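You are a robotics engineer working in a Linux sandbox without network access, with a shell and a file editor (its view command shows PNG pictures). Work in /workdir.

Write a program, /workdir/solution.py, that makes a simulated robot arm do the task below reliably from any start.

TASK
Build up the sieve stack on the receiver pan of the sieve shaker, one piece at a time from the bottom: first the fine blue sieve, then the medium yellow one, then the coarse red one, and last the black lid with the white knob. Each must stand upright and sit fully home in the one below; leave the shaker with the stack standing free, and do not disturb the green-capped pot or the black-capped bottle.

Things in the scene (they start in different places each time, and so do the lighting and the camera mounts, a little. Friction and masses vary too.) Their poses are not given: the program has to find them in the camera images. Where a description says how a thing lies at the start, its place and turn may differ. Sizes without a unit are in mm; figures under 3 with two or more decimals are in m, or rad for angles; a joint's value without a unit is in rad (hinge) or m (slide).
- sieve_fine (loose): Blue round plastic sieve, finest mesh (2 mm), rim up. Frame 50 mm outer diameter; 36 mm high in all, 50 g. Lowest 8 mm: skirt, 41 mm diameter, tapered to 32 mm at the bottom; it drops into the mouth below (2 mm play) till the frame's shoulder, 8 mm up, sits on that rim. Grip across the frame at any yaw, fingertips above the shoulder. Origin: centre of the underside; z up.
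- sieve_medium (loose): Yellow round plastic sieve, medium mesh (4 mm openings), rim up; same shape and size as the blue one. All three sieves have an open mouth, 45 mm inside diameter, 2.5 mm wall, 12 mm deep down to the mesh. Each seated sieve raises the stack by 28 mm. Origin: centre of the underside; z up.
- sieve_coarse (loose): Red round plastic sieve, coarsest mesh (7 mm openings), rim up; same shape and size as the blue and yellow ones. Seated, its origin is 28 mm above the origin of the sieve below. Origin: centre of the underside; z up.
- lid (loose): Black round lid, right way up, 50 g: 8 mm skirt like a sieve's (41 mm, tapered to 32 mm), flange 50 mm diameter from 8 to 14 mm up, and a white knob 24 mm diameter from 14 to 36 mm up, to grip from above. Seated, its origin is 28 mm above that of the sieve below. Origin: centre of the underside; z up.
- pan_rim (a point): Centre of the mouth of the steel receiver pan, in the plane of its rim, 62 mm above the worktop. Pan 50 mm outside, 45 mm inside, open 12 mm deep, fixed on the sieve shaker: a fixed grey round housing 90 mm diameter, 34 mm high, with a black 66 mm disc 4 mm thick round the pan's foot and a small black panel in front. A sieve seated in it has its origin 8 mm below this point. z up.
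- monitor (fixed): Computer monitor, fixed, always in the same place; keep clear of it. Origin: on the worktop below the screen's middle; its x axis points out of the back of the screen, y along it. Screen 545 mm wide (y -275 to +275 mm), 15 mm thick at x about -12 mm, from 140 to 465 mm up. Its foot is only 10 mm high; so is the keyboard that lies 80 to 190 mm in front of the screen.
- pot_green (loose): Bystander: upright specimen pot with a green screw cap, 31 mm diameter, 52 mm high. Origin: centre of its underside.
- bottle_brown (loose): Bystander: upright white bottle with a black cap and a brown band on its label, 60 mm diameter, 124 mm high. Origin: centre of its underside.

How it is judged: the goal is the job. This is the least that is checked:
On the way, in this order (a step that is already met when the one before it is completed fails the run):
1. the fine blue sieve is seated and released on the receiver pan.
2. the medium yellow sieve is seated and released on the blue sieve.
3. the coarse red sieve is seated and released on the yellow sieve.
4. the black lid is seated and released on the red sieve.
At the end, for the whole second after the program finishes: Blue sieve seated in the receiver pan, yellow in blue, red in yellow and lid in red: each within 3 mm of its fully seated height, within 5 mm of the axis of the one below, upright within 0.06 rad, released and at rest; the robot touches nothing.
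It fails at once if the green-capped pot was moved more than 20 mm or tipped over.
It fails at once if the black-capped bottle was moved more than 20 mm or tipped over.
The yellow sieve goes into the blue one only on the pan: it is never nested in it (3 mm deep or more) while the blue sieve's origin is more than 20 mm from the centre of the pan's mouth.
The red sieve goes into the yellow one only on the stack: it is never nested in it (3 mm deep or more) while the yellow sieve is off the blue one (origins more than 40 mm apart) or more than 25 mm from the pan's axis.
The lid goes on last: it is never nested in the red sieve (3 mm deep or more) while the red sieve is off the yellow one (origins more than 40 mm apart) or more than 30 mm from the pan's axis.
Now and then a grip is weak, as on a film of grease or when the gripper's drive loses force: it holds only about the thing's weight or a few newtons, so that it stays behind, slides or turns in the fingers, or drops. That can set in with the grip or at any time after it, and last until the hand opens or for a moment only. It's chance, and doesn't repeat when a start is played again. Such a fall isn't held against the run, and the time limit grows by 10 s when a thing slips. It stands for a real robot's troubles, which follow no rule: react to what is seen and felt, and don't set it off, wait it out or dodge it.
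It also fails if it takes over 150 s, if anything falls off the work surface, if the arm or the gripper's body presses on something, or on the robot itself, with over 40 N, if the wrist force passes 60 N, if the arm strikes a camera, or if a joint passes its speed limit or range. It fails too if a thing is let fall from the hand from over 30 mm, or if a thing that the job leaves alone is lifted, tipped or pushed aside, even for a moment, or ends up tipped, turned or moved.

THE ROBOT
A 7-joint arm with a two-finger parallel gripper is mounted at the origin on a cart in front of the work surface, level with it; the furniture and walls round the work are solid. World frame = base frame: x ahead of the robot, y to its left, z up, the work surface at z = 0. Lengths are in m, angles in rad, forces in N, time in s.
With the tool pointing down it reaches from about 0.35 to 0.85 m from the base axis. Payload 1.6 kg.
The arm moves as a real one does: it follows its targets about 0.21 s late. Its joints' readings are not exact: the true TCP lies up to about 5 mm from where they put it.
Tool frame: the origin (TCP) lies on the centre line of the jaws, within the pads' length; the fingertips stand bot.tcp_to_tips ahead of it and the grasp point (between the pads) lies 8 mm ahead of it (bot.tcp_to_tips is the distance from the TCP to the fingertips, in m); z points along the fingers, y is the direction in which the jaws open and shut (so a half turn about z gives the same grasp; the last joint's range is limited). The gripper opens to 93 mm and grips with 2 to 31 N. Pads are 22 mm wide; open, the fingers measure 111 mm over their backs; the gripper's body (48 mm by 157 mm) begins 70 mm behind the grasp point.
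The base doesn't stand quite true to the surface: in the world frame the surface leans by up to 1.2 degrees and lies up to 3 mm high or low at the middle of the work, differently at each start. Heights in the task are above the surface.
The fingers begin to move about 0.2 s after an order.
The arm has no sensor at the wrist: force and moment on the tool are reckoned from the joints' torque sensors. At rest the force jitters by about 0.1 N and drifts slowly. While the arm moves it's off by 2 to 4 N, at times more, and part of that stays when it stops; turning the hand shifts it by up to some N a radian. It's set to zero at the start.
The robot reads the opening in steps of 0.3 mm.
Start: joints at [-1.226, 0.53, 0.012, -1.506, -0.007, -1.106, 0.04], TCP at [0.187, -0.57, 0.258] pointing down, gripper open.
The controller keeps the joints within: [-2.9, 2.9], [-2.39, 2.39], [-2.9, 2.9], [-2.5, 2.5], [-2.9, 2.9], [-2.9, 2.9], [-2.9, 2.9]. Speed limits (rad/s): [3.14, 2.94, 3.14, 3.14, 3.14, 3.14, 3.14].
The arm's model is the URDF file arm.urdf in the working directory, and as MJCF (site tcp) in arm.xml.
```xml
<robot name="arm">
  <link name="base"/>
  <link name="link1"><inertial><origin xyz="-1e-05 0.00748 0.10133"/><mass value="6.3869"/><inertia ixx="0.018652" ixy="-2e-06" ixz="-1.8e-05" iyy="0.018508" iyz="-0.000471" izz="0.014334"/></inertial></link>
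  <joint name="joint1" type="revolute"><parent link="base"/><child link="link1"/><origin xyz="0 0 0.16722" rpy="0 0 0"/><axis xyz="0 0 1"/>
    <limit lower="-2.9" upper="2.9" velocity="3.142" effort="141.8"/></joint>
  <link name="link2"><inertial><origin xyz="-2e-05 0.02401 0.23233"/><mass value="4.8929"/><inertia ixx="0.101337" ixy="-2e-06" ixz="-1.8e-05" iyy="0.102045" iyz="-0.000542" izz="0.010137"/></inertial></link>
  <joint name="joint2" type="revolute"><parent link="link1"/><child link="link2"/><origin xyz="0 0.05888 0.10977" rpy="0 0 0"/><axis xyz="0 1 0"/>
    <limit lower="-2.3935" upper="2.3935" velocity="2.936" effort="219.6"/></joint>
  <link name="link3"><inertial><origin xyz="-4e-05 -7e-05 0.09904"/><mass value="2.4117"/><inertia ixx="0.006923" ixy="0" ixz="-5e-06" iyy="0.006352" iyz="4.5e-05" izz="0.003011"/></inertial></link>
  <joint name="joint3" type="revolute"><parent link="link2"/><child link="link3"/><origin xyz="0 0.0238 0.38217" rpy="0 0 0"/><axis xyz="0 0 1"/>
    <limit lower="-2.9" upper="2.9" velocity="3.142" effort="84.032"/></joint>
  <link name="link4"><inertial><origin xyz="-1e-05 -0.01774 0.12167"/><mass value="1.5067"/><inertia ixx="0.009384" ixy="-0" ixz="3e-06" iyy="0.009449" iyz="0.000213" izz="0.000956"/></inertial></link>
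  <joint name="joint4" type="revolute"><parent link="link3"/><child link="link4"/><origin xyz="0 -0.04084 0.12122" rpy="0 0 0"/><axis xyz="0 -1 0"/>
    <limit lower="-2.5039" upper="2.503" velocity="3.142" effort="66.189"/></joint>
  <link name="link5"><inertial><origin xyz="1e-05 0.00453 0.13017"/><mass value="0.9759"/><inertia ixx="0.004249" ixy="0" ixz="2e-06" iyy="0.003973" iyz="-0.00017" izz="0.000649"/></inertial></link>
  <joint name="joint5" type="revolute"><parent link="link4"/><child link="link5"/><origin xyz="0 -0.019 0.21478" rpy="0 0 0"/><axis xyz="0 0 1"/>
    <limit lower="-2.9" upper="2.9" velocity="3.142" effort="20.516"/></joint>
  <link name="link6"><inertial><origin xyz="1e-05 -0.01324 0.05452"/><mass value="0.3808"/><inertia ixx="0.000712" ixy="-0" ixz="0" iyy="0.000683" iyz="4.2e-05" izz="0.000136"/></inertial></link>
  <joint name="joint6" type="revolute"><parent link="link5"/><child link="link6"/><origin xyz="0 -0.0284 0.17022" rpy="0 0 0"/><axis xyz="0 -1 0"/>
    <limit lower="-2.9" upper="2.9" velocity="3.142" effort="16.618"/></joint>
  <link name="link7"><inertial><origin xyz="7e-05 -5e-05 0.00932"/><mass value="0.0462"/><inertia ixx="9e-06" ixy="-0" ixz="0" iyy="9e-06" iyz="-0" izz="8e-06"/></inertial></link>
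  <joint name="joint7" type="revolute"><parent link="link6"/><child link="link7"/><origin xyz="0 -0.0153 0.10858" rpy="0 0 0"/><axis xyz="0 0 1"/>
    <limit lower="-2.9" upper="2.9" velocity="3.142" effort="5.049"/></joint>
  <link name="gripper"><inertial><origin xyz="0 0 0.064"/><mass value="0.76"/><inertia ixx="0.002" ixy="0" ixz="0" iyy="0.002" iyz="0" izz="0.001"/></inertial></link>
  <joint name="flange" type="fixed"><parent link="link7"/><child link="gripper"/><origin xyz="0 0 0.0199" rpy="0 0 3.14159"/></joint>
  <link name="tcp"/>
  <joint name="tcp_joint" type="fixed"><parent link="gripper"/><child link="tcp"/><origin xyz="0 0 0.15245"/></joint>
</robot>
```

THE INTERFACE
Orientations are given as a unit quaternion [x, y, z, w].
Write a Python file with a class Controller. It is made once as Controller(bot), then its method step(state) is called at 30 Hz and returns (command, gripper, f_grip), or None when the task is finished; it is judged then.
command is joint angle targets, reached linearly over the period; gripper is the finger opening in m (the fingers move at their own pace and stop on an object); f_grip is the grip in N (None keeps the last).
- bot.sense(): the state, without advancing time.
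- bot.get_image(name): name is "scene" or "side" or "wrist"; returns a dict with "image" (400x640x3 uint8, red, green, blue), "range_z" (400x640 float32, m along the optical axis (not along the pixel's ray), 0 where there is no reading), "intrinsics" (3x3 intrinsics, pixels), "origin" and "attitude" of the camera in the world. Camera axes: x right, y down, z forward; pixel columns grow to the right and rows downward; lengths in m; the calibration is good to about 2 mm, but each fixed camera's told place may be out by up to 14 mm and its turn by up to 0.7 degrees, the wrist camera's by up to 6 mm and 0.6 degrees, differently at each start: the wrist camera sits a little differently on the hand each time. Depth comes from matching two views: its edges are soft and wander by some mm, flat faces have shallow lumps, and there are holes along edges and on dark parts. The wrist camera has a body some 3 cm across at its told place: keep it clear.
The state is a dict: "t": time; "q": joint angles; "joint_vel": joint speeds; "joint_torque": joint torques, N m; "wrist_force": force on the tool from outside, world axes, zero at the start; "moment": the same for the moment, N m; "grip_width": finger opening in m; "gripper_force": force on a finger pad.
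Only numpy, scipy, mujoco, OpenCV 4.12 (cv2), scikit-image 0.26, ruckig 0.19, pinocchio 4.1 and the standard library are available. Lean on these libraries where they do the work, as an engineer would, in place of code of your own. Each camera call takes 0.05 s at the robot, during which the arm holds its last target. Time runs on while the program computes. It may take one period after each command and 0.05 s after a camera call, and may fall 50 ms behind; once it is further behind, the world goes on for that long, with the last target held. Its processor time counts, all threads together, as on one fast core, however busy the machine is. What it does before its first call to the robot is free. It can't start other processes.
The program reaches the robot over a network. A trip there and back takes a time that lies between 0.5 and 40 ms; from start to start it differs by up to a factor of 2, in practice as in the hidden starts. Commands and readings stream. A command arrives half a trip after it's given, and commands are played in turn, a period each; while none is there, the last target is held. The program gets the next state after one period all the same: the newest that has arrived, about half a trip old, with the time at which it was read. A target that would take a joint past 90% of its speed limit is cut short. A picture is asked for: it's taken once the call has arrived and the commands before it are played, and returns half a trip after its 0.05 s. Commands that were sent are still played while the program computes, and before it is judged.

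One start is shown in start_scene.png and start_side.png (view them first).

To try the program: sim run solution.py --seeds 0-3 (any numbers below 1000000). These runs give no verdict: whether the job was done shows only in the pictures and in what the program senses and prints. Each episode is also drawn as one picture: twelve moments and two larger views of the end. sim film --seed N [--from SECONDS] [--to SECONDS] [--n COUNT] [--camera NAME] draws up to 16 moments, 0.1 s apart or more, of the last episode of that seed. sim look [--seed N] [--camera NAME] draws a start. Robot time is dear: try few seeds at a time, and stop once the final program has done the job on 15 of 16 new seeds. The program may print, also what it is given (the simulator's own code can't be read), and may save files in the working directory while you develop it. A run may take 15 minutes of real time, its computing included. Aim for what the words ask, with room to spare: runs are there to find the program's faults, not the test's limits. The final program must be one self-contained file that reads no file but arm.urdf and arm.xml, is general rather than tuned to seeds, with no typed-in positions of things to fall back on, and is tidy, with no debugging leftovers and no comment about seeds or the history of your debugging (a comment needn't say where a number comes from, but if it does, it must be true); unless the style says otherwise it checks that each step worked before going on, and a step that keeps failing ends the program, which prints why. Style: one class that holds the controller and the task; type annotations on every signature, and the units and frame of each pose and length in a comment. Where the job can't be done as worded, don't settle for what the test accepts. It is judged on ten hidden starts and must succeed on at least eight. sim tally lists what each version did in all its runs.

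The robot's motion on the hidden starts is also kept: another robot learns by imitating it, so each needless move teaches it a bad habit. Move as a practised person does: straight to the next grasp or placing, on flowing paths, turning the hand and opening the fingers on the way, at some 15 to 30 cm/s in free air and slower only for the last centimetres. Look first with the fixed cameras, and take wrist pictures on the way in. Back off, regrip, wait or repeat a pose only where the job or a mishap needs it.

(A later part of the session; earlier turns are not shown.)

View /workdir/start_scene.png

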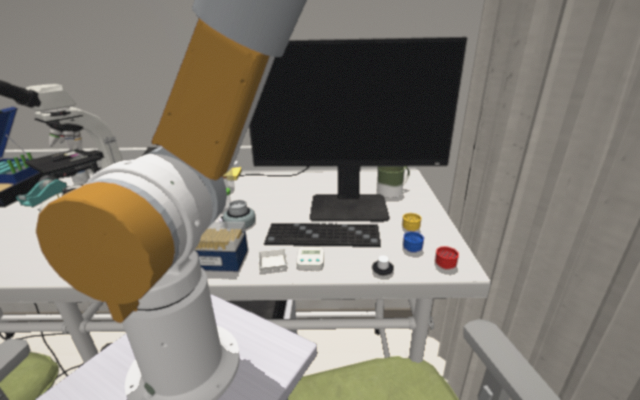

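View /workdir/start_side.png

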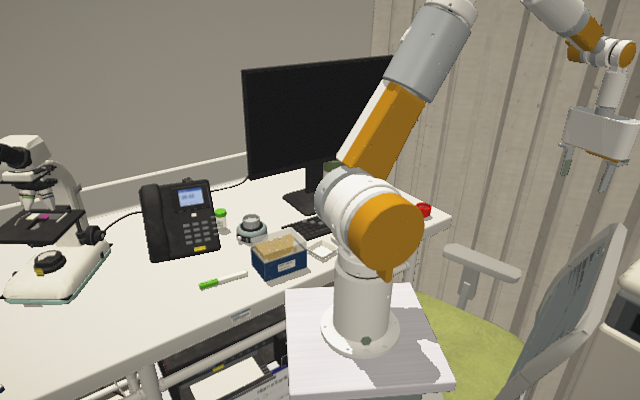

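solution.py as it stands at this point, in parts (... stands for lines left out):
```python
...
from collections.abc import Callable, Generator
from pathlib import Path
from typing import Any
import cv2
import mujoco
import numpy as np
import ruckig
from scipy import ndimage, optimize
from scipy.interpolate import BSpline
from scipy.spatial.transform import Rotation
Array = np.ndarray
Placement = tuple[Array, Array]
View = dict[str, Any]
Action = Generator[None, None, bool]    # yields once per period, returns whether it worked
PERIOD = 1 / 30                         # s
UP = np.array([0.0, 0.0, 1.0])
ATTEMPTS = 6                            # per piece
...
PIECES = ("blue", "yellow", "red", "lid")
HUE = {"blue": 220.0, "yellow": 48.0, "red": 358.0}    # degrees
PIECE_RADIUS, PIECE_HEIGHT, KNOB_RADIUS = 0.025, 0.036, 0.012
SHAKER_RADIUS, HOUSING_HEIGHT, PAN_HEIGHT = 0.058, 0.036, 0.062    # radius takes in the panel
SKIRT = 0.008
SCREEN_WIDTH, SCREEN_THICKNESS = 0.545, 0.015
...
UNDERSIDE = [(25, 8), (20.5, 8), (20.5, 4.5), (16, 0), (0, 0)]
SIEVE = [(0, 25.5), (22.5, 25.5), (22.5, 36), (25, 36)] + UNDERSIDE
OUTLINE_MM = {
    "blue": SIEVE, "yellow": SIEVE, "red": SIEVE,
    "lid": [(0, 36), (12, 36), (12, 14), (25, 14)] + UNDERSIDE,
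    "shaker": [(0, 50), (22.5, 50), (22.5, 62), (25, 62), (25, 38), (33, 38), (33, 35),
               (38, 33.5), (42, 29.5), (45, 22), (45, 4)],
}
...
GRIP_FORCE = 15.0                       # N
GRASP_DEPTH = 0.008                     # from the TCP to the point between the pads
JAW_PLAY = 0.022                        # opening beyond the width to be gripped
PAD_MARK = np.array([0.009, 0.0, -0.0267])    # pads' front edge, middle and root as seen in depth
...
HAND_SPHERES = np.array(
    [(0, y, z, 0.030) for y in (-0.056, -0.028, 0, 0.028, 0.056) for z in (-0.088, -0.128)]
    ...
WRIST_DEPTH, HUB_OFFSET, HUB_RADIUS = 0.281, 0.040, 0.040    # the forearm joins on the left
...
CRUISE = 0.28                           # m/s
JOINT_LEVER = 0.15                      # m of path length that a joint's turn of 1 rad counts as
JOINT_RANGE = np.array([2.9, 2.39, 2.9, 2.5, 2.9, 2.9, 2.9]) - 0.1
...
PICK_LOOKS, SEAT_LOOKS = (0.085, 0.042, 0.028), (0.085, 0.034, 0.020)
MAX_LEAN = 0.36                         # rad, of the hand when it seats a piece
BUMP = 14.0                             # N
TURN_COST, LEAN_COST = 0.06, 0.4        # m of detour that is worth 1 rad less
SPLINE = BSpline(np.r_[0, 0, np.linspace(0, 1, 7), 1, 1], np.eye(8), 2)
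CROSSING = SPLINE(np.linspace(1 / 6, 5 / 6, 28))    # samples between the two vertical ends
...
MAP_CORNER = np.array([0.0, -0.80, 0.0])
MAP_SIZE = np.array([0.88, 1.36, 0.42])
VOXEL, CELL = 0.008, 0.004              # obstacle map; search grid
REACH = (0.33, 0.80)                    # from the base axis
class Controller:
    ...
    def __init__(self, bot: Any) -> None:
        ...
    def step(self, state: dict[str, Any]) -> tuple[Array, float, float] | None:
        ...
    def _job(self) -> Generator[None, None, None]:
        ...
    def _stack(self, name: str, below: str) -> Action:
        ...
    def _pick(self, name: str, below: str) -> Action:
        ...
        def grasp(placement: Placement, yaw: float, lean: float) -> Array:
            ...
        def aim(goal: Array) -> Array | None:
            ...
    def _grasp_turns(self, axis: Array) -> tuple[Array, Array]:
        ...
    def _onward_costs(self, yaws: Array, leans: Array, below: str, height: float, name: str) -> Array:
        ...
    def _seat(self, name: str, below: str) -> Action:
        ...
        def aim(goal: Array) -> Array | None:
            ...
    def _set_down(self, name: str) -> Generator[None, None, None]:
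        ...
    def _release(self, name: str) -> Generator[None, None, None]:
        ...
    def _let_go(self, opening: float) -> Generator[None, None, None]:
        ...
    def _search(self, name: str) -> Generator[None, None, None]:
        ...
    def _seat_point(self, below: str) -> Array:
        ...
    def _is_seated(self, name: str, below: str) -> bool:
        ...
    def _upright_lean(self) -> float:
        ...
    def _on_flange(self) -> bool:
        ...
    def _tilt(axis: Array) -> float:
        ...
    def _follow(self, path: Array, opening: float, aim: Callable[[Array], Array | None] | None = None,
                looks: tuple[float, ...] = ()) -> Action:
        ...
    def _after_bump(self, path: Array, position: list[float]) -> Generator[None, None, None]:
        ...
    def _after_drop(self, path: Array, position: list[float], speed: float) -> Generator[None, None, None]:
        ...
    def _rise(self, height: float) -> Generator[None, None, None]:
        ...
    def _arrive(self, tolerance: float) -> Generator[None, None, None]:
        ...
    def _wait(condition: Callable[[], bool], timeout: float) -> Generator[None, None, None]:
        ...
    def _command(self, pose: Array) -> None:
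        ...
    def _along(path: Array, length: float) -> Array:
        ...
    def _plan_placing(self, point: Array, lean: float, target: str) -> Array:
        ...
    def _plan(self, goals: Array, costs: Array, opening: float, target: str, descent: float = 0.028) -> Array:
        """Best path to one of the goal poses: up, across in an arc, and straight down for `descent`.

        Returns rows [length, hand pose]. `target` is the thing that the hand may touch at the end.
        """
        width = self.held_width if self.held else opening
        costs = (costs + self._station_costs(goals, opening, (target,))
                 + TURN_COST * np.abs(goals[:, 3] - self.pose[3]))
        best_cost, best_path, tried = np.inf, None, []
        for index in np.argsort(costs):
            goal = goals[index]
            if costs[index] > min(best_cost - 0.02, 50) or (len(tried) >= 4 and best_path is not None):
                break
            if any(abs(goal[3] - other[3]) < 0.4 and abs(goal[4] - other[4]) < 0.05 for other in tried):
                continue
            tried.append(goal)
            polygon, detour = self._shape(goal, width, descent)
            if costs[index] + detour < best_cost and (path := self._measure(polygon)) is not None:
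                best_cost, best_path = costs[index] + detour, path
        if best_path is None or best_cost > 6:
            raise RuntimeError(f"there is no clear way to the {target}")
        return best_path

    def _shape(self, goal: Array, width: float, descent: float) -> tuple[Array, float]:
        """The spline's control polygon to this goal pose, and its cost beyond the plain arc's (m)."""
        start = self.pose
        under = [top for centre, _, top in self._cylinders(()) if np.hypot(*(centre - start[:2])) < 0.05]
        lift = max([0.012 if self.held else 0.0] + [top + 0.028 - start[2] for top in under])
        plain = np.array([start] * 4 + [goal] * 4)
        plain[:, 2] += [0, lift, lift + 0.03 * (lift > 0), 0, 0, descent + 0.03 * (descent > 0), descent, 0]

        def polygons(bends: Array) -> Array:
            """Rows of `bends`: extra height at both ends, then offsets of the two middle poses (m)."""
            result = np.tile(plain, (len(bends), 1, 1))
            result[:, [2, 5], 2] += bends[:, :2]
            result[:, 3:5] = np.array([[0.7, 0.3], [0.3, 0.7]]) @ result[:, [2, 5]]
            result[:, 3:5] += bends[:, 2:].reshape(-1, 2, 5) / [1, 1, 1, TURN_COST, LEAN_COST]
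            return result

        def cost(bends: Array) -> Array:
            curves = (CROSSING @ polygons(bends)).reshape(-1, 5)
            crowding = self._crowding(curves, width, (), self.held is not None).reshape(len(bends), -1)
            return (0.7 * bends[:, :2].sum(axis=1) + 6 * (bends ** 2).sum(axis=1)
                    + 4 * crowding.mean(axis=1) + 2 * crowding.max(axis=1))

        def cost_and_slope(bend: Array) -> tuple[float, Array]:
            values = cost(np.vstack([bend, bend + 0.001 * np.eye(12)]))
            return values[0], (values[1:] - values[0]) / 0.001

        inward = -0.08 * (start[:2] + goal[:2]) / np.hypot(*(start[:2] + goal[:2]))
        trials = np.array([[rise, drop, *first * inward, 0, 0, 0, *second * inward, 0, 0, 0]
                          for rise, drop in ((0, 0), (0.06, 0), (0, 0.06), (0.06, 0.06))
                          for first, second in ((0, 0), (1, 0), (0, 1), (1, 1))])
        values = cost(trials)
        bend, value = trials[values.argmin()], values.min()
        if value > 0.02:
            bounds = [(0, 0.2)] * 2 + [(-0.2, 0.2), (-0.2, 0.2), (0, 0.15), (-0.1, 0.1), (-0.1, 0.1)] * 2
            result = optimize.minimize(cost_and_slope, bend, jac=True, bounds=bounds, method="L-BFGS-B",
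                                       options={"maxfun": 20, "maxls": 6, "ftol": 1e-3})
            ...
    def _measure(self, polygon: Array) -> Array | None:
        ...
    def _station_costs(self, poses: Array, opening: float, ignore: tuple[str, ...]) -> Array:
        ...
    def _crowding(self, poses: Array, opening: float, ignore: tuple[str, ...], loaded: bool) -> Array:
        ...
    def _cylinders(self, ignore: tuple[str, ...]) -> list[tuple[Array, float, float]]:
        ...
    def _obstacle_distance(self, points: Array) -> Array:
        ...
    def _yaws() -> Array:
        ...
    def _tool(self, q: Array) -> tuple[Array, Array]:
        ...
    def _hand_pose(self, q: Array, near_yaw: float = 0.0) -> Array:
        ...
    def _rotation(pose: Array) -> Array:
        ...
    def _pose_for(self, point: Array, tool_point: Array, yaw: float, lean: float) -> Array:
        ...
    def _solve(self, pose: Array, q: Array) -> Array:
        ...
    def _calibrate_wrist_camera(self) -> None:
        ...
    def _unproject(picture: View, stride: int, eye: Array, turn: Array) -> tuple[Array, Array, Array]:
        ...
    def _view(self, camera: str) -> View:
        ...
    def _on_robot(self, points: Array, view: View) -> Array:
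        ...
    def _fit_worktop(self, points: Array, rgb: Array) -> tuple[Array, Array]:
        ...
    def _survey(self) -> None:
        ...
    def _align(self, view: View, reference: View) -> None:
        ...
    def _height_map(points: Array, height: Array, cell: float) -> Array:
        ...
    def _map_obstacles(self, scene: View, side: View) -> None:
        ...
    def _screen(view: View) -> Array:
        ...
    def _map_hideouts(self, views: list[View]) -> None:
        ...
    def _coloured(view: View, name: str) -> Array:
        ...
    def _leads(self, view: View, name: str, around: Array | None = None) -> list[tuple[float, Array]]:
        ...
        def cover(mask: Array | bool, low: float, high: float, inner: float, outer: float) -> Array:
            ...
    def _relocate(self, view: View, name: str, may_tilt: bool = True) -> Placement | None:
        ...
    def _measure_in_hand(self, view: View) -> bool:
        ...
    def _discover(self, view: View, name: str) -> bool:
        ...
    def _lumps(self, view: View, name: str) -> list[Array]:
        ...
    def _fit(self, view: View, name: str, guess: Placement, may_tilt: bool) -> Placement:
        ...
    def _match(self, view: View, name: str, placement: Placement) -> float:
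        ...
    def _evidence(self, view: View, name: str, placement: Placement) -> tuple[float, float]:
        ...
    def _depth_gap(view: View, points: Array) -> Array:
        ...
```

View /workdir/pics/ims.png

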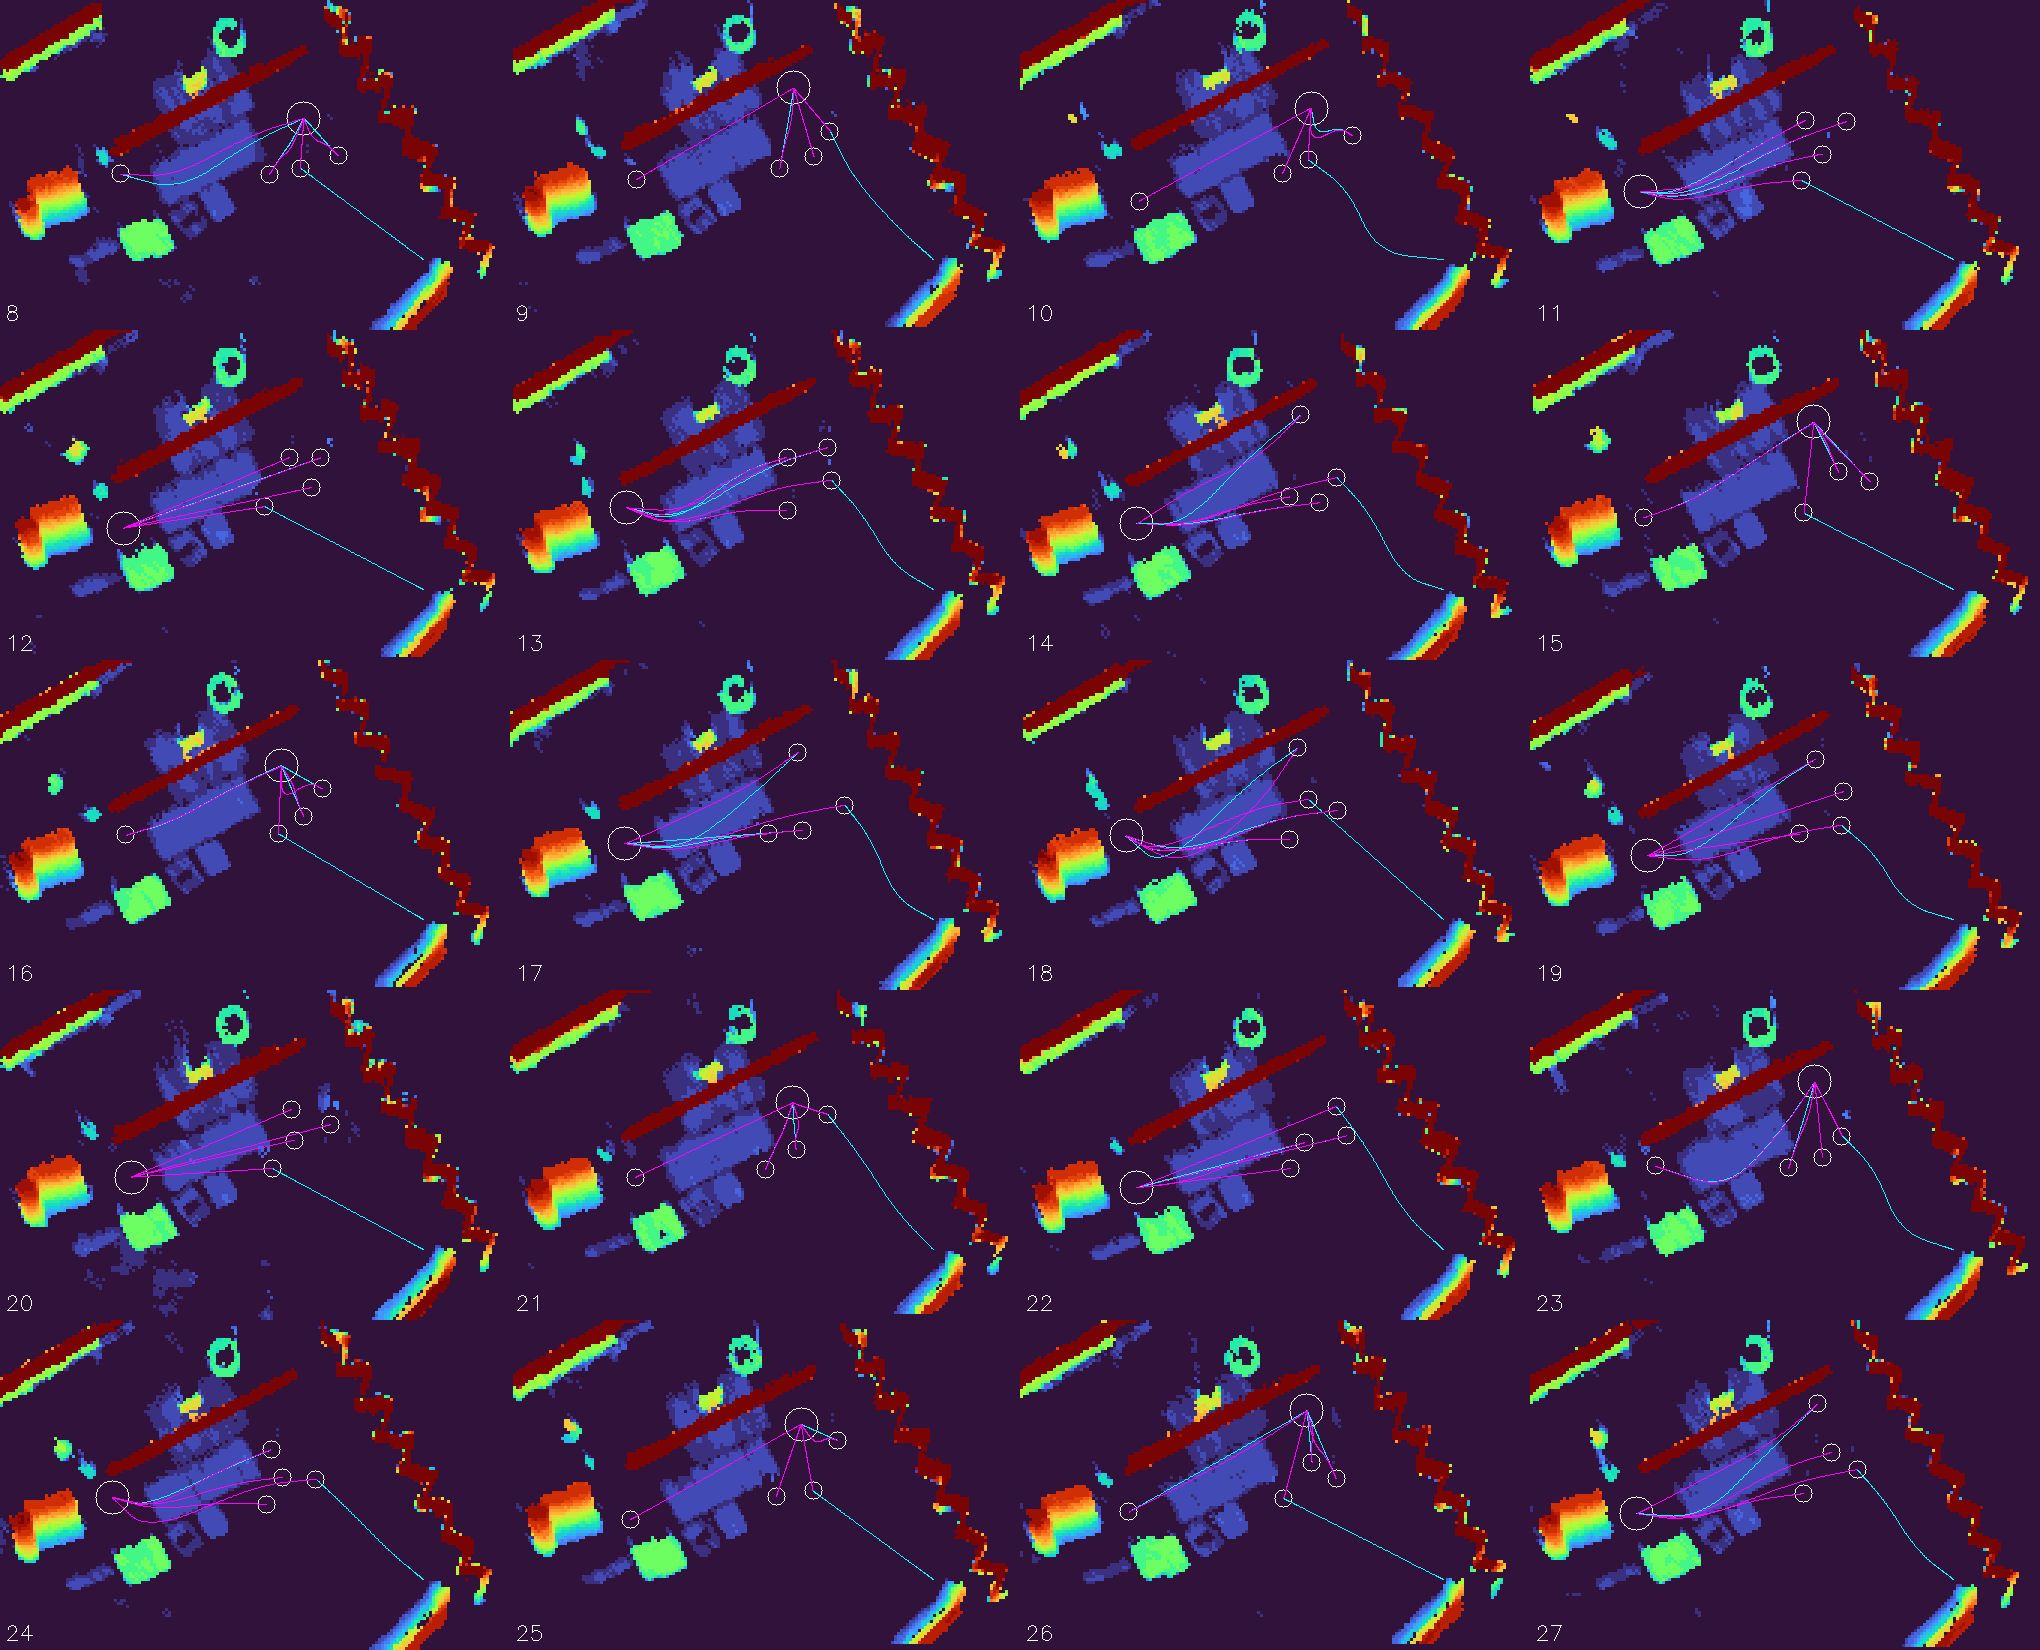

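```bash
cd /workdir; python - <<'E'
s=open('solution.py').read()
def rep(a,b):
    global s
    assert s.count(a)==1,a
    s=s.replace(a,b)
rep('''reshape(len(bends), -1)
''','''reshape(len(bends), -1)
            crowding = (crowding - unavoidable).clip(0)
''')
rep('''        def polygons(bends''','''        ends = self._crowding(np.array([plain[1], plain[6]]), width, (), False)
        fading = np.linspace(1.5, -3, len(CROSSING)).clip(0, 1)
        unavoidable = ends[0] * fading + ends[1] * fading[::-1]

        def polygons(bends''')
rep("min(best_cost - 0.02, 50) or (len(tried) >= 4","min(best_cost - 0.06, 50) or (len(tried) >= 3")
rep('"maxfun": 20','"maxfun": 15')
open('solution.py','w').write(s)
E
OPENBLAS_NUM_THREADS=1 python dev/plans.py | grep -v complete | cut -c1-250 | sed -n '1,28p'; sim run dev/trace.py --seeds 14,15,18,11 > run2.txt;  grep -vE "hand True \[ ?-?[0-9]\.|printed|drawn" run2.txt | cut -c1-150
```

```text
0 -0.553 0.007  |b L.51 y-1.5 l.1 c.00/.00 6 |s L.26 y-2.0 l.1 c.00/.00 5 |y L.32 y-2.3 l.1 c.00/.00 6 |b L.31 y-2.3 l.1 c.00/.00 5 |r L.59 y-2.0 l.1 c.00/.00 6 |y L.58 y-2.0 l.1 c.00/.00 5 |l L.31 y-2.0 l.1 c.00/.00 41 |r L.30 y-2.0 l.1 c.00/.00 42
1 -0.569 -0.005  |b L.53 y-1.2 l.0 c.00/.72 6 |s L.52 y-1.2 l.0 c.00/.00 5 |y L.65 y-1.2 l.0 c.00/.02 24 |b L.64 y-1.2 l.0 c.00/.00 41 |r L.60 y-1.2 l.0 c.00/.00 6 |y L.60 y-1.2 l.0 c.00/.00 5 |l L.69 y-1.2 l.0 c.00/.00 6 |r L.68 y-1.2 l.0 c.00/.00 6
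2 -0.551 0.013  |b L.53 y-1.2 l.0 c.00/.52 42 |s L.67 y-1.2 l.0 c.00/.00 24 |y L.49 y-1.2 l.0 c.00/.00 6 |b L.49 y-1.2 l.0 c.00/.00 5 |r L.66 y-2.3 l.1 c.00/.00 38 |y L.63 y-2.0 l.1 c.00/.00 5 |l L.65 y-2.0 l.0 c.00/.00 6 |r L.64 y-2.0 l.0 c.00/.00 5
3 -0.573 -0.009  |b L.49 y-1.2 l.0 c.00/.00 6 |s L.24 y-1.2 l.0 c.00/.00 5 |y L.32 y-.0 l.0 c.00/.00 41 |b L.24 y-.0 l.0 c.00/.00 38 |r L.29 y+.1 l.0 c.01/.00 6 |y L.29 y-.0 l.0 c.00/.00 32 |l L.54 y-.5 l.0 c.00/.02 32 |r L.54 y-.5 l-.0 c.00/.00 54
4 -0.562 0.010  |b L.55 y-2.7 l.1 c.00/.45 6 |s L.22 y-2.7 l.1 c.00/.00 27 |y L.29 y-2.7 l.1 c.00/.00 6 |b L.29 y-2.7 l.1 c.00/.00 5 |r L.59 y-2.1 l.1 c.00/.00 6 |y L.58 y-2.1 l.1 c.00/.00 5 |l L.36 y-2.1 l.1 c.00/.01 6 |r L.37 y-2.1 l.1 c.00/.00 29
5 -0.563 0.009  |b L.55 y-1.2 l.0 c.00/.39 6 |s L.28 y-1.2 l.0 c.00/.00 5 |y L.26 y-.5 l.0 c.00/.00 25 |b L.24 y-.5 l-.0 c.00/.00 40 |r L.58 y-.5 l.0 c.02/.04 41 |y L.58 y-.5 l-.0 c.00/.00 28 |l L.33 y-.5 l.0 c.00/.00 40 |r L.34 y-.5 l-.0 c.00/.00 18
6 -0.567 0.001  |b L.50 y-1.2 l.0 c.00/.00 30 |s L.70 y-1.2 l.0 c.00/.00 39 |y L.60 y-1.2 l.0 c.00/.01 44 |b L.59 y-1.2 l.0 c.00/.00 37 |r L.53 y-2.0 l.0 c.00/.00 6 |y L.53 y-2.0 l.0 c.00/.00 5 |l L.61 y-2.0 l.0 c.00/.00 6 |r L.61 y-2.0 l.0 c.00/.00 
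7 -0.565 -0.001  |b L.52 y-1.1 l.0 c.00/.00 6 |s L.54 y-.9 l.0 c.01/.00 27 |y L.69 y-1.4 l.0 c.00/.01 53 |b L.68 y-.9 l.0 c.00/.00 40 |r L.63 y-.9 l.0 c.00/.02 20 |y L.63 y-.9 l.0 c.00/.00 11 |l L.61 y-.9 l.0 c.00/.00 49 |r L.59 y-.9 l.0 c.00/.00 26
8 -0.574 0.010  |b L.50 y-1.2 l.0 c.00/.00 6 |s L.24 y-1.2 l.0 c.00/.00 5 |y L.25 y-1.2 l.0 c.00/.00 26 |b L.26 y-1.2 l.0 c.00/.00 51 |r L.65 y+3.1 l.1 c.27/.06 33 |y L.61 y+2.1 l.1 c.00/.01 34 |l L.31 y+2.1 l.0 c.00/.00 32 |r L.32 y+2.1 l.0 c.00/.00
9 -0.565 -0.001  |b L.52 y-1.2 l.2 c.00/.02 47 |s L.28 y-2.4 l.2 c.00/.00 5 |y L.30 y-2.4 l.2 c.00/.00 6 |b L.30 y-2.4 l.2 c.00/.00 5 |r L.59 y-2.1 l.2 c.06/.01 6 |y L.58 y-2.4 l.2 c.00/.01 5 |l L.34 y-2.4 l.2 c.00/.00 35 |r L.35 y-2.4 l.2 c.00/.00 3
10 -0.586 -0.002  |b L.53 y-1.2 l.0 c.00/1.48 6 |s L.24 y-1.2 l.0 c.00/.00 5 |y L.30 y-.2 l.0 c.00/.00 6 |b L.30 y-.2 l.0 c.00/.00 5 |r L.28 y-.2 l.0 c.00/.00 51 |y L.31 y-.2 l.0 c.00/.00 19 |l L.63 y-.2 l.0 c.00/.00 6 |r L.62 y-.2 l.0 c.00/.00 5
11 -0.571 0.009  |b L.54 y-1.1 l.0 c.00/.00 6 |s L.52 y-1.1 l.0 c.00/.00 23 |y L.62 y-1.1 l.0 c.00/.01 44 |b L.60 y-1.1 l.0 c.00/.00 21 |r L.61 y-1.1 l.0 c.00/.04 41 |y L.59 y-1.1 l.0 c.00/.00 33 |l L.69 y-1.1 l.0 c.00/.15 55 |r L.70 y-1.1 l.0 c.00/.
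12 -0.562 0.002  |b L.56 y-1.8 l.0 c.00/.00 6 |s L.47 y-1.8 l.0 c.00/.00 5 |y L.61 y-1.4 l.0 c.00/.00 6 |b L.60 y-1.4 l.0 c.00/.00 5 |r L.66 y-1.4 l.0 c.00/.00 6 |y L.66 y-1.4 l.0 c.00/.00 45 |l L.59 y-1.4 l.0 c.00/.00 6 |r L.58 y-1.4 l.0 c.00/.00 5
13 -0.571 0.009  |b L.49 y-.2 l.1 c.00/.00 58 |s L.65 y+2.7 l.1 c.03/.00 25 |y L.53 y+2.1 l.1 c.00/.05 48 |b L.54 y+2.7 l.1 c.00/.00 11 |r L.69 y+.7 l.1 c.00/.07 38 |y L.67 y+3.1 l.1 c.00/.00 68 |l L.58 y+2.2 l.1 c.00/.00 20 |r L.57 y+2.7 l.1 c.00/.0
14 -0.548 0.016  |b L.52 y-1.1 l.0 c.00/.52 21 |s L.64 y-.9 l.0 c.00/.00 39 |y L.59 y-.9 l.0 c.00/.05 6 |b L.59 y-.9 l.0 c.00/.00 45 |r L.52 y-1.4 l.0 c.01/.02 44 |y L.52 y-.9 l.0 c.00/.00 24 |l L.65 y-2.6 l.3 c.00/.09 39 |r L.63 y-2.0 l.3 c.00/.15 8
15 -0.576 -0.008  |b L.53 y-2.4 l.2 c.00/.00 6 |s L.34 y-2.6 l.2 c.00/.00 5 |y L.26 y-2.6 l.2 c.00/.00 6 |b L.27 y-2.6 l.2 c.00/.00 29 |r L.65 y-2.0 l.3 c.10/.05 19 |y L.62 y-2.4 l.3 c.00/.05 28 |l L.34 y-2.4 l.2 c.00/.00 6 |r L.36 y-2.6 l.2 c.00/.00
16 -0.555 0.009  |b L.53 y-1.5 l.0 c.00/.00 6 |s L.28 y-2.0 l-.0 c.00/.00 5 |y L.26 y-1.8 l.0 c.00/.00 6 |b L.26 y-2.0 l.0 c.00/.00 20 |r L.25 y-2.0 l.0 c.00/.00 6 |y L.31 y-2.0 l.0 c.00/.00 19 |l L.57 y-2.1 l.3 c.00/.02 48 |r L.56 y-2.1 l.3 c.00/.00
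17 -0.563 0.005  |b L.48 y-1.2 l.0 c.00/.36 40 |s L.69 y-.8 l.0 c.00/.00 35 |y L.49 y-.0 l.0 c.02/.04 6 |b L.48 y-.6 l.0 c.00/.01 5 |r L.64 y-2.0 l.3 c.00/.02 45 |y L.62 y-2.0 l.3 c.00/.00 26 |l L.58 y-1.5 l.0 c.00/.00 6 |r L.58 y-.8 l-.0 c.00/.00 23
18 -0.577 -0.005  |b L.56 y-1.1 l.0 c.00/.00 6 |s L.62 y-1.1 l.0 c.03/.03 58 |y L.56 y-1.1 l.0 c.00/.05 46 |b L.57 y-1.1 l.0 c.03/.03 49 |r L.72 y-2.7 l.3 c.00/.07 76 |y L.70 y+2.1 l.3 c.00/.29 109 |l L.70 y+2.1 l.0 c.00/.05 20 |r L.69 y+2.2 l.0 c.00
19 -0.548 0.016  |b L.49 y-1.2 l.0 c.00/.46 47 |s L.63 y-.9 l.0 c.00/.00 42 |y L.63 y-2.6 l.1 c.00/.06 45 |b L.60 y-2.0 l.1 c.00/.00 6 |r L.65 y-2.0 l.1 c.00/.00 6 |y L.64 y-2.0 l.1 c.00/.00 6 |l L.52 y-2.0 l.1 c.00/.00 6 |r L.52 y-2.0 l.1 c.00/.00 5
20 -0.571 0.001  |b L.54 y-2.1 l.0 c.00/.00 6 |s L.46 y-2.1 l.0 c.00/.00 5 |y L.55 y-2.1 l.0 c.00/.00 6 |b L.54 y-2.1 l.0 c.00/.00 5 |r L.65 y-3.0 l.0 c.00/.00 6 |y L.64 y-2.1 l.0 c.00/.00 5 |l L.57 y-2.1 l.0 c.00/.00 6 |r L.56 y-2.1 l.0 c.00/.00 5
21 -0.580 -0.000  |b L.53 y-1.5 l.0 c.00/.00 33 |s L.22 y-1.7 l-.0 c.00/.00 42 |y L.24 y-1.8 l.0 c.00/.00 37 |b L.25 y-1.8 l.0 c.00/.00 22 |r L.31 y-2.3 l.0 c.00/.00 47 |y L.31 y-2.3 l.0 c.00/.00 33 |l L.57 y-2.1 l.0 c.00/.00 6 |r L.57 y-2.1 l.0 c.00
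22 -0.574 0.010  |b L.56 y-1.8 l.0 c.00/.09 50 |s L.66 y-1.8 l.0 c.00/.00 6 |y L.68 y-1.8 l.0 c.00/.00 6 |b L.67 y-1.8 l.0 c.00/.00 38 |r L.57 y-1.4 l.0 c.00/.00 6 |y L.56 y-1.4 l.0 c.00/.00 25 |l L.52 y-1.4 l.0 c.00/.00 6 |r L.52 y-1.4 l.0 c.00/.00 
23 -0.557 0.007  |b L.51 y-1.1 l.2 c.00/.38 41 |s L.32 y-2.6 l.2 c.00/.00 5 |y L.31 y-2.6 l.2 c.00/.00 6 |b L.31 y-2.6 l.2 c.00/.00 5 |r L.61 y-2.1 l.3 c.18/.17 21 |y L.58 y-2.4 l.3 c.00/.18 40 |l L.36 y-2.4 l.2 c.00/.01 6 |r L.37 y-2.6 l.2 c.00/.00 
24 -0.547 0.017  |b L.49 y+.3 l.1 c.00/.01 43 |s L.67 y+2.5 l.1 c.05/.03 25 |y L.58 y-.3 l.1 c.00/.05 134 |b L.56 y+3.1 l.1 c.00/.00 88 |r L.53 y+2.2 l.1 c.00/.00 6 |y L.54 y+2.7 l.1 c.00/.00 20 |l L.59 y+2.2 l.1 c.00/.01 21 |r L.57 y+2.7 l.1 c.00/.0
25 -0.573 -0.009  |b L.49 y-1.5 l.0 c.00/.00 7 |s L.28 y-2.0 l-.0 c.01/.01 6 |y L.31 y-2.1 l.0 c.00/.01 6 |b L.31 y-2.1 l.0 c.00/.00 6 |r L.24 y-2.1 l.0 c.00/.00 6 |y L.32 y-2.1 l.0 c.00/.00 20 |l L.63 y-2.0 l.0 c.01/.00 6 |r L.62 y-2.1 l.0 c.00/.00 
26 -0.559 0.021  |b L.56 y-2.4 l.1 c.00/.00 7 |s L.33 y-2.4 l.1 c.00/.00 6 |y L.25 y-2.4 l.1 c.00/.00 6 |b L.26 y-2.4 l.1 c.00/.00 33 |r L.65 y-2.0 l.1 c.02/.03 33 |y L.64 y-2.4 l.1 c.00/.02 46 |l L.32 y-2.4 l.1 c.00/.00 6 |r L.33 y-2.4 l.1 c.00/.00 
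27 -0.561 0.007  |b L.48 y-1.7 l.0 c.00/.00 50 |s L.70 y-1.4 l-.0 c.00/.00 28 |y L.65 y-1.4 l.0 c.00/.04 56 |b L.65 y-1.4 l.0 c.00/.00 27 |r L.55 y-1.4 l.0 c.00/.03 46 |y L.55 y-1.4 l.0 c.00/.00 28 |l L.69 y-2.4 l.2 c.01/.14 43 |r L.67 y-2.0 l.2 c.00
seed 14: ran (31.72 s, 0.44 s of it while the program computed)
  peaks (forces smoothed over 0.04 s; joint_speed as a share of its limit): {'wrist_N': 4.22, 'joint_speed': 0.26}
      0.0 plan blue len=0.50 zmax=0.257 yaw=-1.05 lean=0.00 crowd=0.00/0.21 cpu=0.028
      2.6 see blue [ 0.488 -0.288  0.003] d=[ 2.4 -3.7 -0.9] tilt=0.014 m=1.00
      3.9 plan shaker len=0.64 zmax=0.144 yaw=-0.90 lean=0.00 crowd=0.00/0.00 cpu=0.036
      6.3 see shaker [ 0.367  0.237 -0.002] d=[ 1.1 -8.3 -4.3] tilt=0.000 m=0.81
      6.7 see shaker [ 0.368  0.237 -0.002] d=[ 0.8  0.6 -0.1] tilt=0.000 m=1.00
      7.9 see blue [0.369 0.238 0.051] d=[ 0.3  0.2 -0.7] tilt=0.007 m=1.00
      7.9 SEAT blue True [ 0.3  0.2 -0.7]
      7.9 plan yellow len=0.58 zmax=0.140 yaw=-0.90 lean=0.00 crowd=0.00/0.05 cpu=0.008
     10.1 see yellow [ 0.422 -0.246  0.001] d=[ 0.2 -2.7 -0.5] tilt=0.007 m=1.00
     11.5 plan blue len=0.58 zmax=0.165 yaw=-0.75 lean=-0.01 crowd=0.00/0.00 cpu=0.039
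     14.0 see blue [0.369 0.238 0.051] d=[0. 0. 0.] tilt=0.007 m=0.34
     15.1 see yellow [0.369 0.237 0.079] d=[ 0.2 -0.1  0.2] tilt=0.008 m=1.00
     15.1 SEAT yellow True [ 0.2 -0.1  0.2]
     15.1 plan red len=0.51 zmax=0.167 yaw=-1.20 lean=0.00 crowd=0.01/0.01 cpu=0.032
     17.1 see red [ 0.438 -0.166  0.001] d=[ 0.1 -2.5 -0.9] tilt=0.001 m=1.00
     18.5 plan yellow len=0.51 zmax=0.192 yaw=-0.75 lean=0.00 crowd=0.00/0.00 cpu=0.036
     20.7 see yellow [0.369 0.237 0.079] d=[0. 0. 0.] tilt=0.008 m=0.51
     21.9 see red [0.369 0.237 0.108] d=[ 0.4 -0.   0.1] tilt=0.007 m=1.00
     21.9 SEAT red True [ 0.4 -0.   0.1]
     21.9 plan lid len=0.65 zmax=0.194 yaw=-2.55 lean=0.30 crowd=0.00/0.05 cpu=0.040
     24.4 see lid [ 0.659 -0.197  0.003] d=[ 2.4 -4.8 -1.8] tilt=0.007 m=0.97
     25.7 plan red len=0.63 zmax=0.222 yaw=-1.95 lean=0.30 crowd=0.00/0.07 cpu=0.010
     28.4 see red [0.371 0.238 0.108] d=[1.6 0.1 0.6] tilt=0.000 m=1.00
     29.5 see lid [0.371 0.238 0.136] d=[-0.1  0.1 -0.5] tilt=0.017 m=0.97
     29.5 SEAT lid True [-0.1  0.1 -0.5]
    The stack is complete.
    file 22242
seed 15: ran (28.85 s, 0.44 s of it while the program computed)
  peaks (forces smoothed over 0.04 s; joint_speed as a share of its limit): {'wrist_N': 3.75, 'joint_speed': 0.46}
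      0.0 plan blue len=0.53 zmax=0.257 yaw=-2.40 lean=0.20 crowd=0.00/0.00 cpu=0.008
      2.7 see blue [ 0.397 -0.158 -0.005] d=[ 5.1 13.3  6.3] tilt=0.052 m=1.00
      3.0 see blue [ 0.398 -0.159 -0.005] d=[ 0.6 -1.4 -0.6] tilt=0.033 m=1.00
      4.1 plan shaker len=0.34 zmax=0.137 yaw=-2.70 lean=0.17 crowd=0.00/0.00 cpu=0.006
      5.4 see shaker None
      5.8 see shaker None
      6.3 see shaker None
    The wrist camera does not confirm the goal.
      6.3 plan shaker len=0.10 zmax=0.146 yaw=-2.70 lean=0.17 crowd=0.01/0.00 cpu=0.008
      6.7 see shaker None
      7.1 see shaker [ 0.643 -0.184 -0.006] d=[ 3. -2. -2.] tilt=0.000 m=0.99
      8.3 see blue [ 0.644 -0.184  0.048] d=[ 0.5 -0.4 -0.2] tilt=0.018 m=1.00
      8.3 SEAT blue True [ 0.5 -0.4 -0.2]
      8.3 plan yellow len=0.26 zmax=0.136 yaw=-2.70 lean=0.20 crowd=0.00/0.00 cpu=0.008
      9.4 see yellow [ 0.509 -0.251 -0.008] d=[ 1.6 -0.5 -1.3] tilt=0.023 m=1.00
     10.7 plan blue len=0.27 zmax=0.161 yaw=-2.70 lean=0.18 crowd=0.00/0.00 cpu=0.020
     12.1 see blue [ 0.644 -0.184  0.048] d=[ 0.2 -0.   0.3] tilt=0.000 m=1.00
     13.2 see yellow [ 0.644 -0.185  0.076] d=[ 0.5 -0.1 -0.3] tilt=0.026 m=1.00
     13.2 SEAT yellow True [ 0.5 -0.1 -0.3]
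     13.2 plan red len=0.67 zmax=0.164 yaw=-0.75 lean=0.20 crowd=0.07/0.07 cpu=0.048
     15.8 see red [0.36  0.279 0.002] d=[-17.9   9.9  -3.3] tilt=0.052 m=1.00
     16.1 see red [0.362 0.279 0.001] d=[ 1.3 -0.1 -0.7] tilt=0.039 m=1.00
     17.2 plan yellow len=0.66 zmax=0.188 yaw=-2.70 lean=0.17 crowd=0.03/0.04 cpu=0.018
     20.0 see yellow [ 0.645 -0.185  0.076] d=[ 0.4  0.  -0. ] tilt=0.000 m=1.00
     21.1 see red [ 0.645 -0.185  0.104] d=[ 0.6 -0.1  0.3] tilt=0.033 m=1.00
     21.1 SEAT red True [ 0.6 -0.1  0.3]
     21.1 plan lid len=0.35 zmax=0.190 yaw=-2.70 lean=0.20 crowd=0.00/0.02 cpu=0.008
     22.5 see lid [ 0.485 -0.331 -0.009] d=[ 3.7  0.6 -0.6] tilt=0.028 m=0.98
     23.9 plan red len=0.35 zmax=0.219 yaw=-2.70 lean=0.18 crowd=0.00/0.00 cpu=0.029
     25.6 see red [ 0.645 -0.185  0.104] d=[-0.1 -0.  -0. ] tilt=0.000 m=1.00
     26.7 see lid [ 0.645 -0.185  0.132] d=[ 0.1  0.1 -0.3] tilt=0.020 m=0.96
     26.7 SEAT lid True [ 0.1  0.1 -0.3]
    The stack is complete.
    file 24425
seed 18: ran (34.04 s, 0.65 s of it while the program computed)
  peaks (forces smoothed over 0.04 s; joint_speed as a share of its limit): {'wrist_N': 5.05, 'joint_speed': 0.62}
      0.0 plan blue len=0.57 zmax=0.257 yaw=-1.05 lean=0.00 crowd=0.00/0.00 cpu=0.008
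      2.7 see blue [ 0.502 -0.197  0.001] d=[-7.5 11.7  3.4] tilt=0.018 m=0.98
      3.0 see blue [ 0.502 -0.197  0.001] d=[-0.2  0.1 -0. ] tilt=0.017 m=1.00
      4.1 plan shaker len=0.65 zmax=0.157 yaw=2.25 lean=-0.01 crowd=0.09/0.04 cpu=0.099
      6.6 see shaker [0.402 0.282 0.002] d=[-4.8  4.6 -2.6] tilt=0.000 m=0.99
      7.0 see shaker [0.403 0.283 0.002] d=[0.9 0.3 0.1] tilt=0.000 m=1.00
      8.2 see blue [0.403 0.282 0.055] d=[ 0.4 -0.3 -0.6] tilt=0.015 m=1.00
      8.2 SEAT blue True [ 0.4 -0.3 -0.6]
      8.2 plan yellow len=0.55 zmax=0.144 yaw=2.25 lean=0.00 crowd=0.00/0.05 cpu=0.036
     10.3 see yellow [ 0.397 -0.155 -0.   ] d=[ 4.  -8.2  0.6] tilt=0.007 m=1.00
     11.6 plan blue len=0.56 zmax=0.169 yaw=2.25 lean=-0.01 crowd=0.04/0.00 cpu=0.028
     14.0 see blue [0.403 0.282 0.055] d=[-0.4 -0.1  0.3] tilt=0.000 m=1.00
     15.2 see yellow [0.403 0.283 0.083] d=[ 0.5  0.3 -0.2] tilt=0.017 m=1.00
     15.2 SEAT yellow True [ 0.5  0.3 -0.2]
     15.2 plan red len=0.86 zmax=0.221 yaw=-2.70 lean=0.30 crowd=0.00/0.07 cpu=0.076
     18.4 see red [ 0.644 -0.167  0.004] d=[ 6.1 -1.8 -1.1] tilt=0.032 m=1.00
     19.8 plan yellow len=0.69 zmax=0.196 yaw=2.25 lean=0.27 crowd=0.01/0.61 cpu=0.110
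     22.8 see yellow [0.402 0.282 0.084] d=[-1.1 -0.4  0.7] tilt=0.000 m=1.00
     23.9 see red [0.402 0.282 0.112] d=[-0.2 -0.3 -0.1] tilt=0.020 m=1.00
     23.9 SEAT red True [-0.2 -0.3 -0.1]
     23.9 plan lid len=0.69 zmax=0.198 yaw=2.10 lean=0.00 crowd=0.00/0.00 cpu=0.020
     26.5 see lid [ 0.477 -0.281  0.001] d=[ 5.3 -5.1  0.9] tilt=0.004 m=0.96
     27.9 plan red len=0.69 zmax=0.227 yaw=2.25 lean=0.00 crowd=0.00/0.00 cpu=0.038
     30.7 see red [0.402 0.282 0.112] d=[-0.2 -0.2 -0. ] tilt=0.000 m=1.00
     31.9 see lid [0.402 0.282 0.139] d=[ 0.  -0.  -0.6] tilt=0.012 m=0.96
     31.9 SEAT lid True [ 0.  -0.  -0.6]
    The stack is complete.
    file 22209
seed 11: ran (26.36 s, 0.43 s of it while the program computed)
  peaks (forces smoothed over 0.04 s; joint_speed as a share of its limit): {'wrist_N': 5.49, 'joint_speed': 0.54}
      0.0 plan blue len=0.50 zmax=0.257 yaw=-1.20 lean=0.00 crowd=0.00/0.00 cpu=0.036
      2.5 see blue [ 0.437 -0.233 -0.003] d=[5.2 6.6 6.5] tilt=0.021 m=1.00
      3.9 plan shaker len=0.24 zmax=0.139 yaw=-1.20 lean=-0.02 crowd=0.00/0.00 cpu=0.006
      4.8 see shaker [ 0.571 -0.246 -0.002] d=[ 1.5 -1.2 -0.2] tilt=0.000 m=1.00
      5.2 see shaker [ 0.571 -0.247 -0.001] d=[-0.7 -0.6  0.6] tilt=0.000 m=1.00
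      6.4 see blue [ 0.571 -0.247  0.053] d=[ 0.  -0.   0.2] tilt=0.009 m=1.00
      6.4 SEAT blue True [ 0.  -0.   0.2]
      6.4 plan yellow len=0.25 zmax=0.143 yaw=-1.20 lean=0.00 crowd=0.00/0.00 cpu=0.028
      7.4 see yellow [ 0.469 -0.337 -0.001] d=[-0.7 -2.2  0.6] tilt=0.010 m=1.00
      8.8 plan blue len=0.25 zmax=0.166 yaw=-1.20 lean=-0.00 crowd=0.00/0.00 cpu=0.034
     10.1 see blue [ 0.571 -0.247  0.053] d=[0. 0. 0.] tilt=0.009 m=0.63
     11.2 see yellow [ 0.571 -0.247  0.081] d=[ 0.1 -0.1  0.2] tilt=0.006 m=1.00
     11.2 SEAT yellow True [ 0.1 -0.1  0.2]
     11.2 plan red len=0.65 zmax=0.168 yaw=3.15 lean=0.10 crowd=0.02/0.07 cpu=0.036
     13.7 see red [ 0.426  0.239 -0.005] d=[ 4.3 -4.8  1.8] tilt=0.019 m=1.00
     15.1 plan yellow len=0.62 zmax=0.194 yaw=2.10 lean=0.08 crowd=0.00/0.02 cpu=0.017
     17.7 see yellow [ 0.574 -0.25   0.083] d=[ 2.7 -3.3  1.6] tilt=0.000 m=0.84
     18.9 see red [ 0.574 -0.25   0.109] d=[ 0.2 -0.1 -1.3] tilt=0.012 m=1.00
     18.9 SEAT red True [ 0.2 -0.1 -1.3]
     18.9 plan lid len=0.31 zmax=0.196 yaw=2.10 lean=0.00 crowd=0.00/0.01 cpu=0.004
     20.1 see lid [ 0.425 -0.159 -0.003] d=[ 2.8 -5.9  0.5] tilt=0.010 m=1.00
     21.5 plan red len=0.32 zmax=0.224 yaw=2.10 lean=-0.00 crowd=0.00/0.00 cpu=0.034
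     23.0 see red [ 0.574 -0.25   0.109] d=[0. 0. 0.] tilt=0.012 m=0.34
     24.2 see lid [ 0.574 -0.25   0.137] d=[ 0.1  0.1 -0.4] tilt=0.009 m=0.98
     24.2 SEAT lid True [ 0.1  0.1 -0.4]
    The stack is complete.
    file 23933
4 run
```

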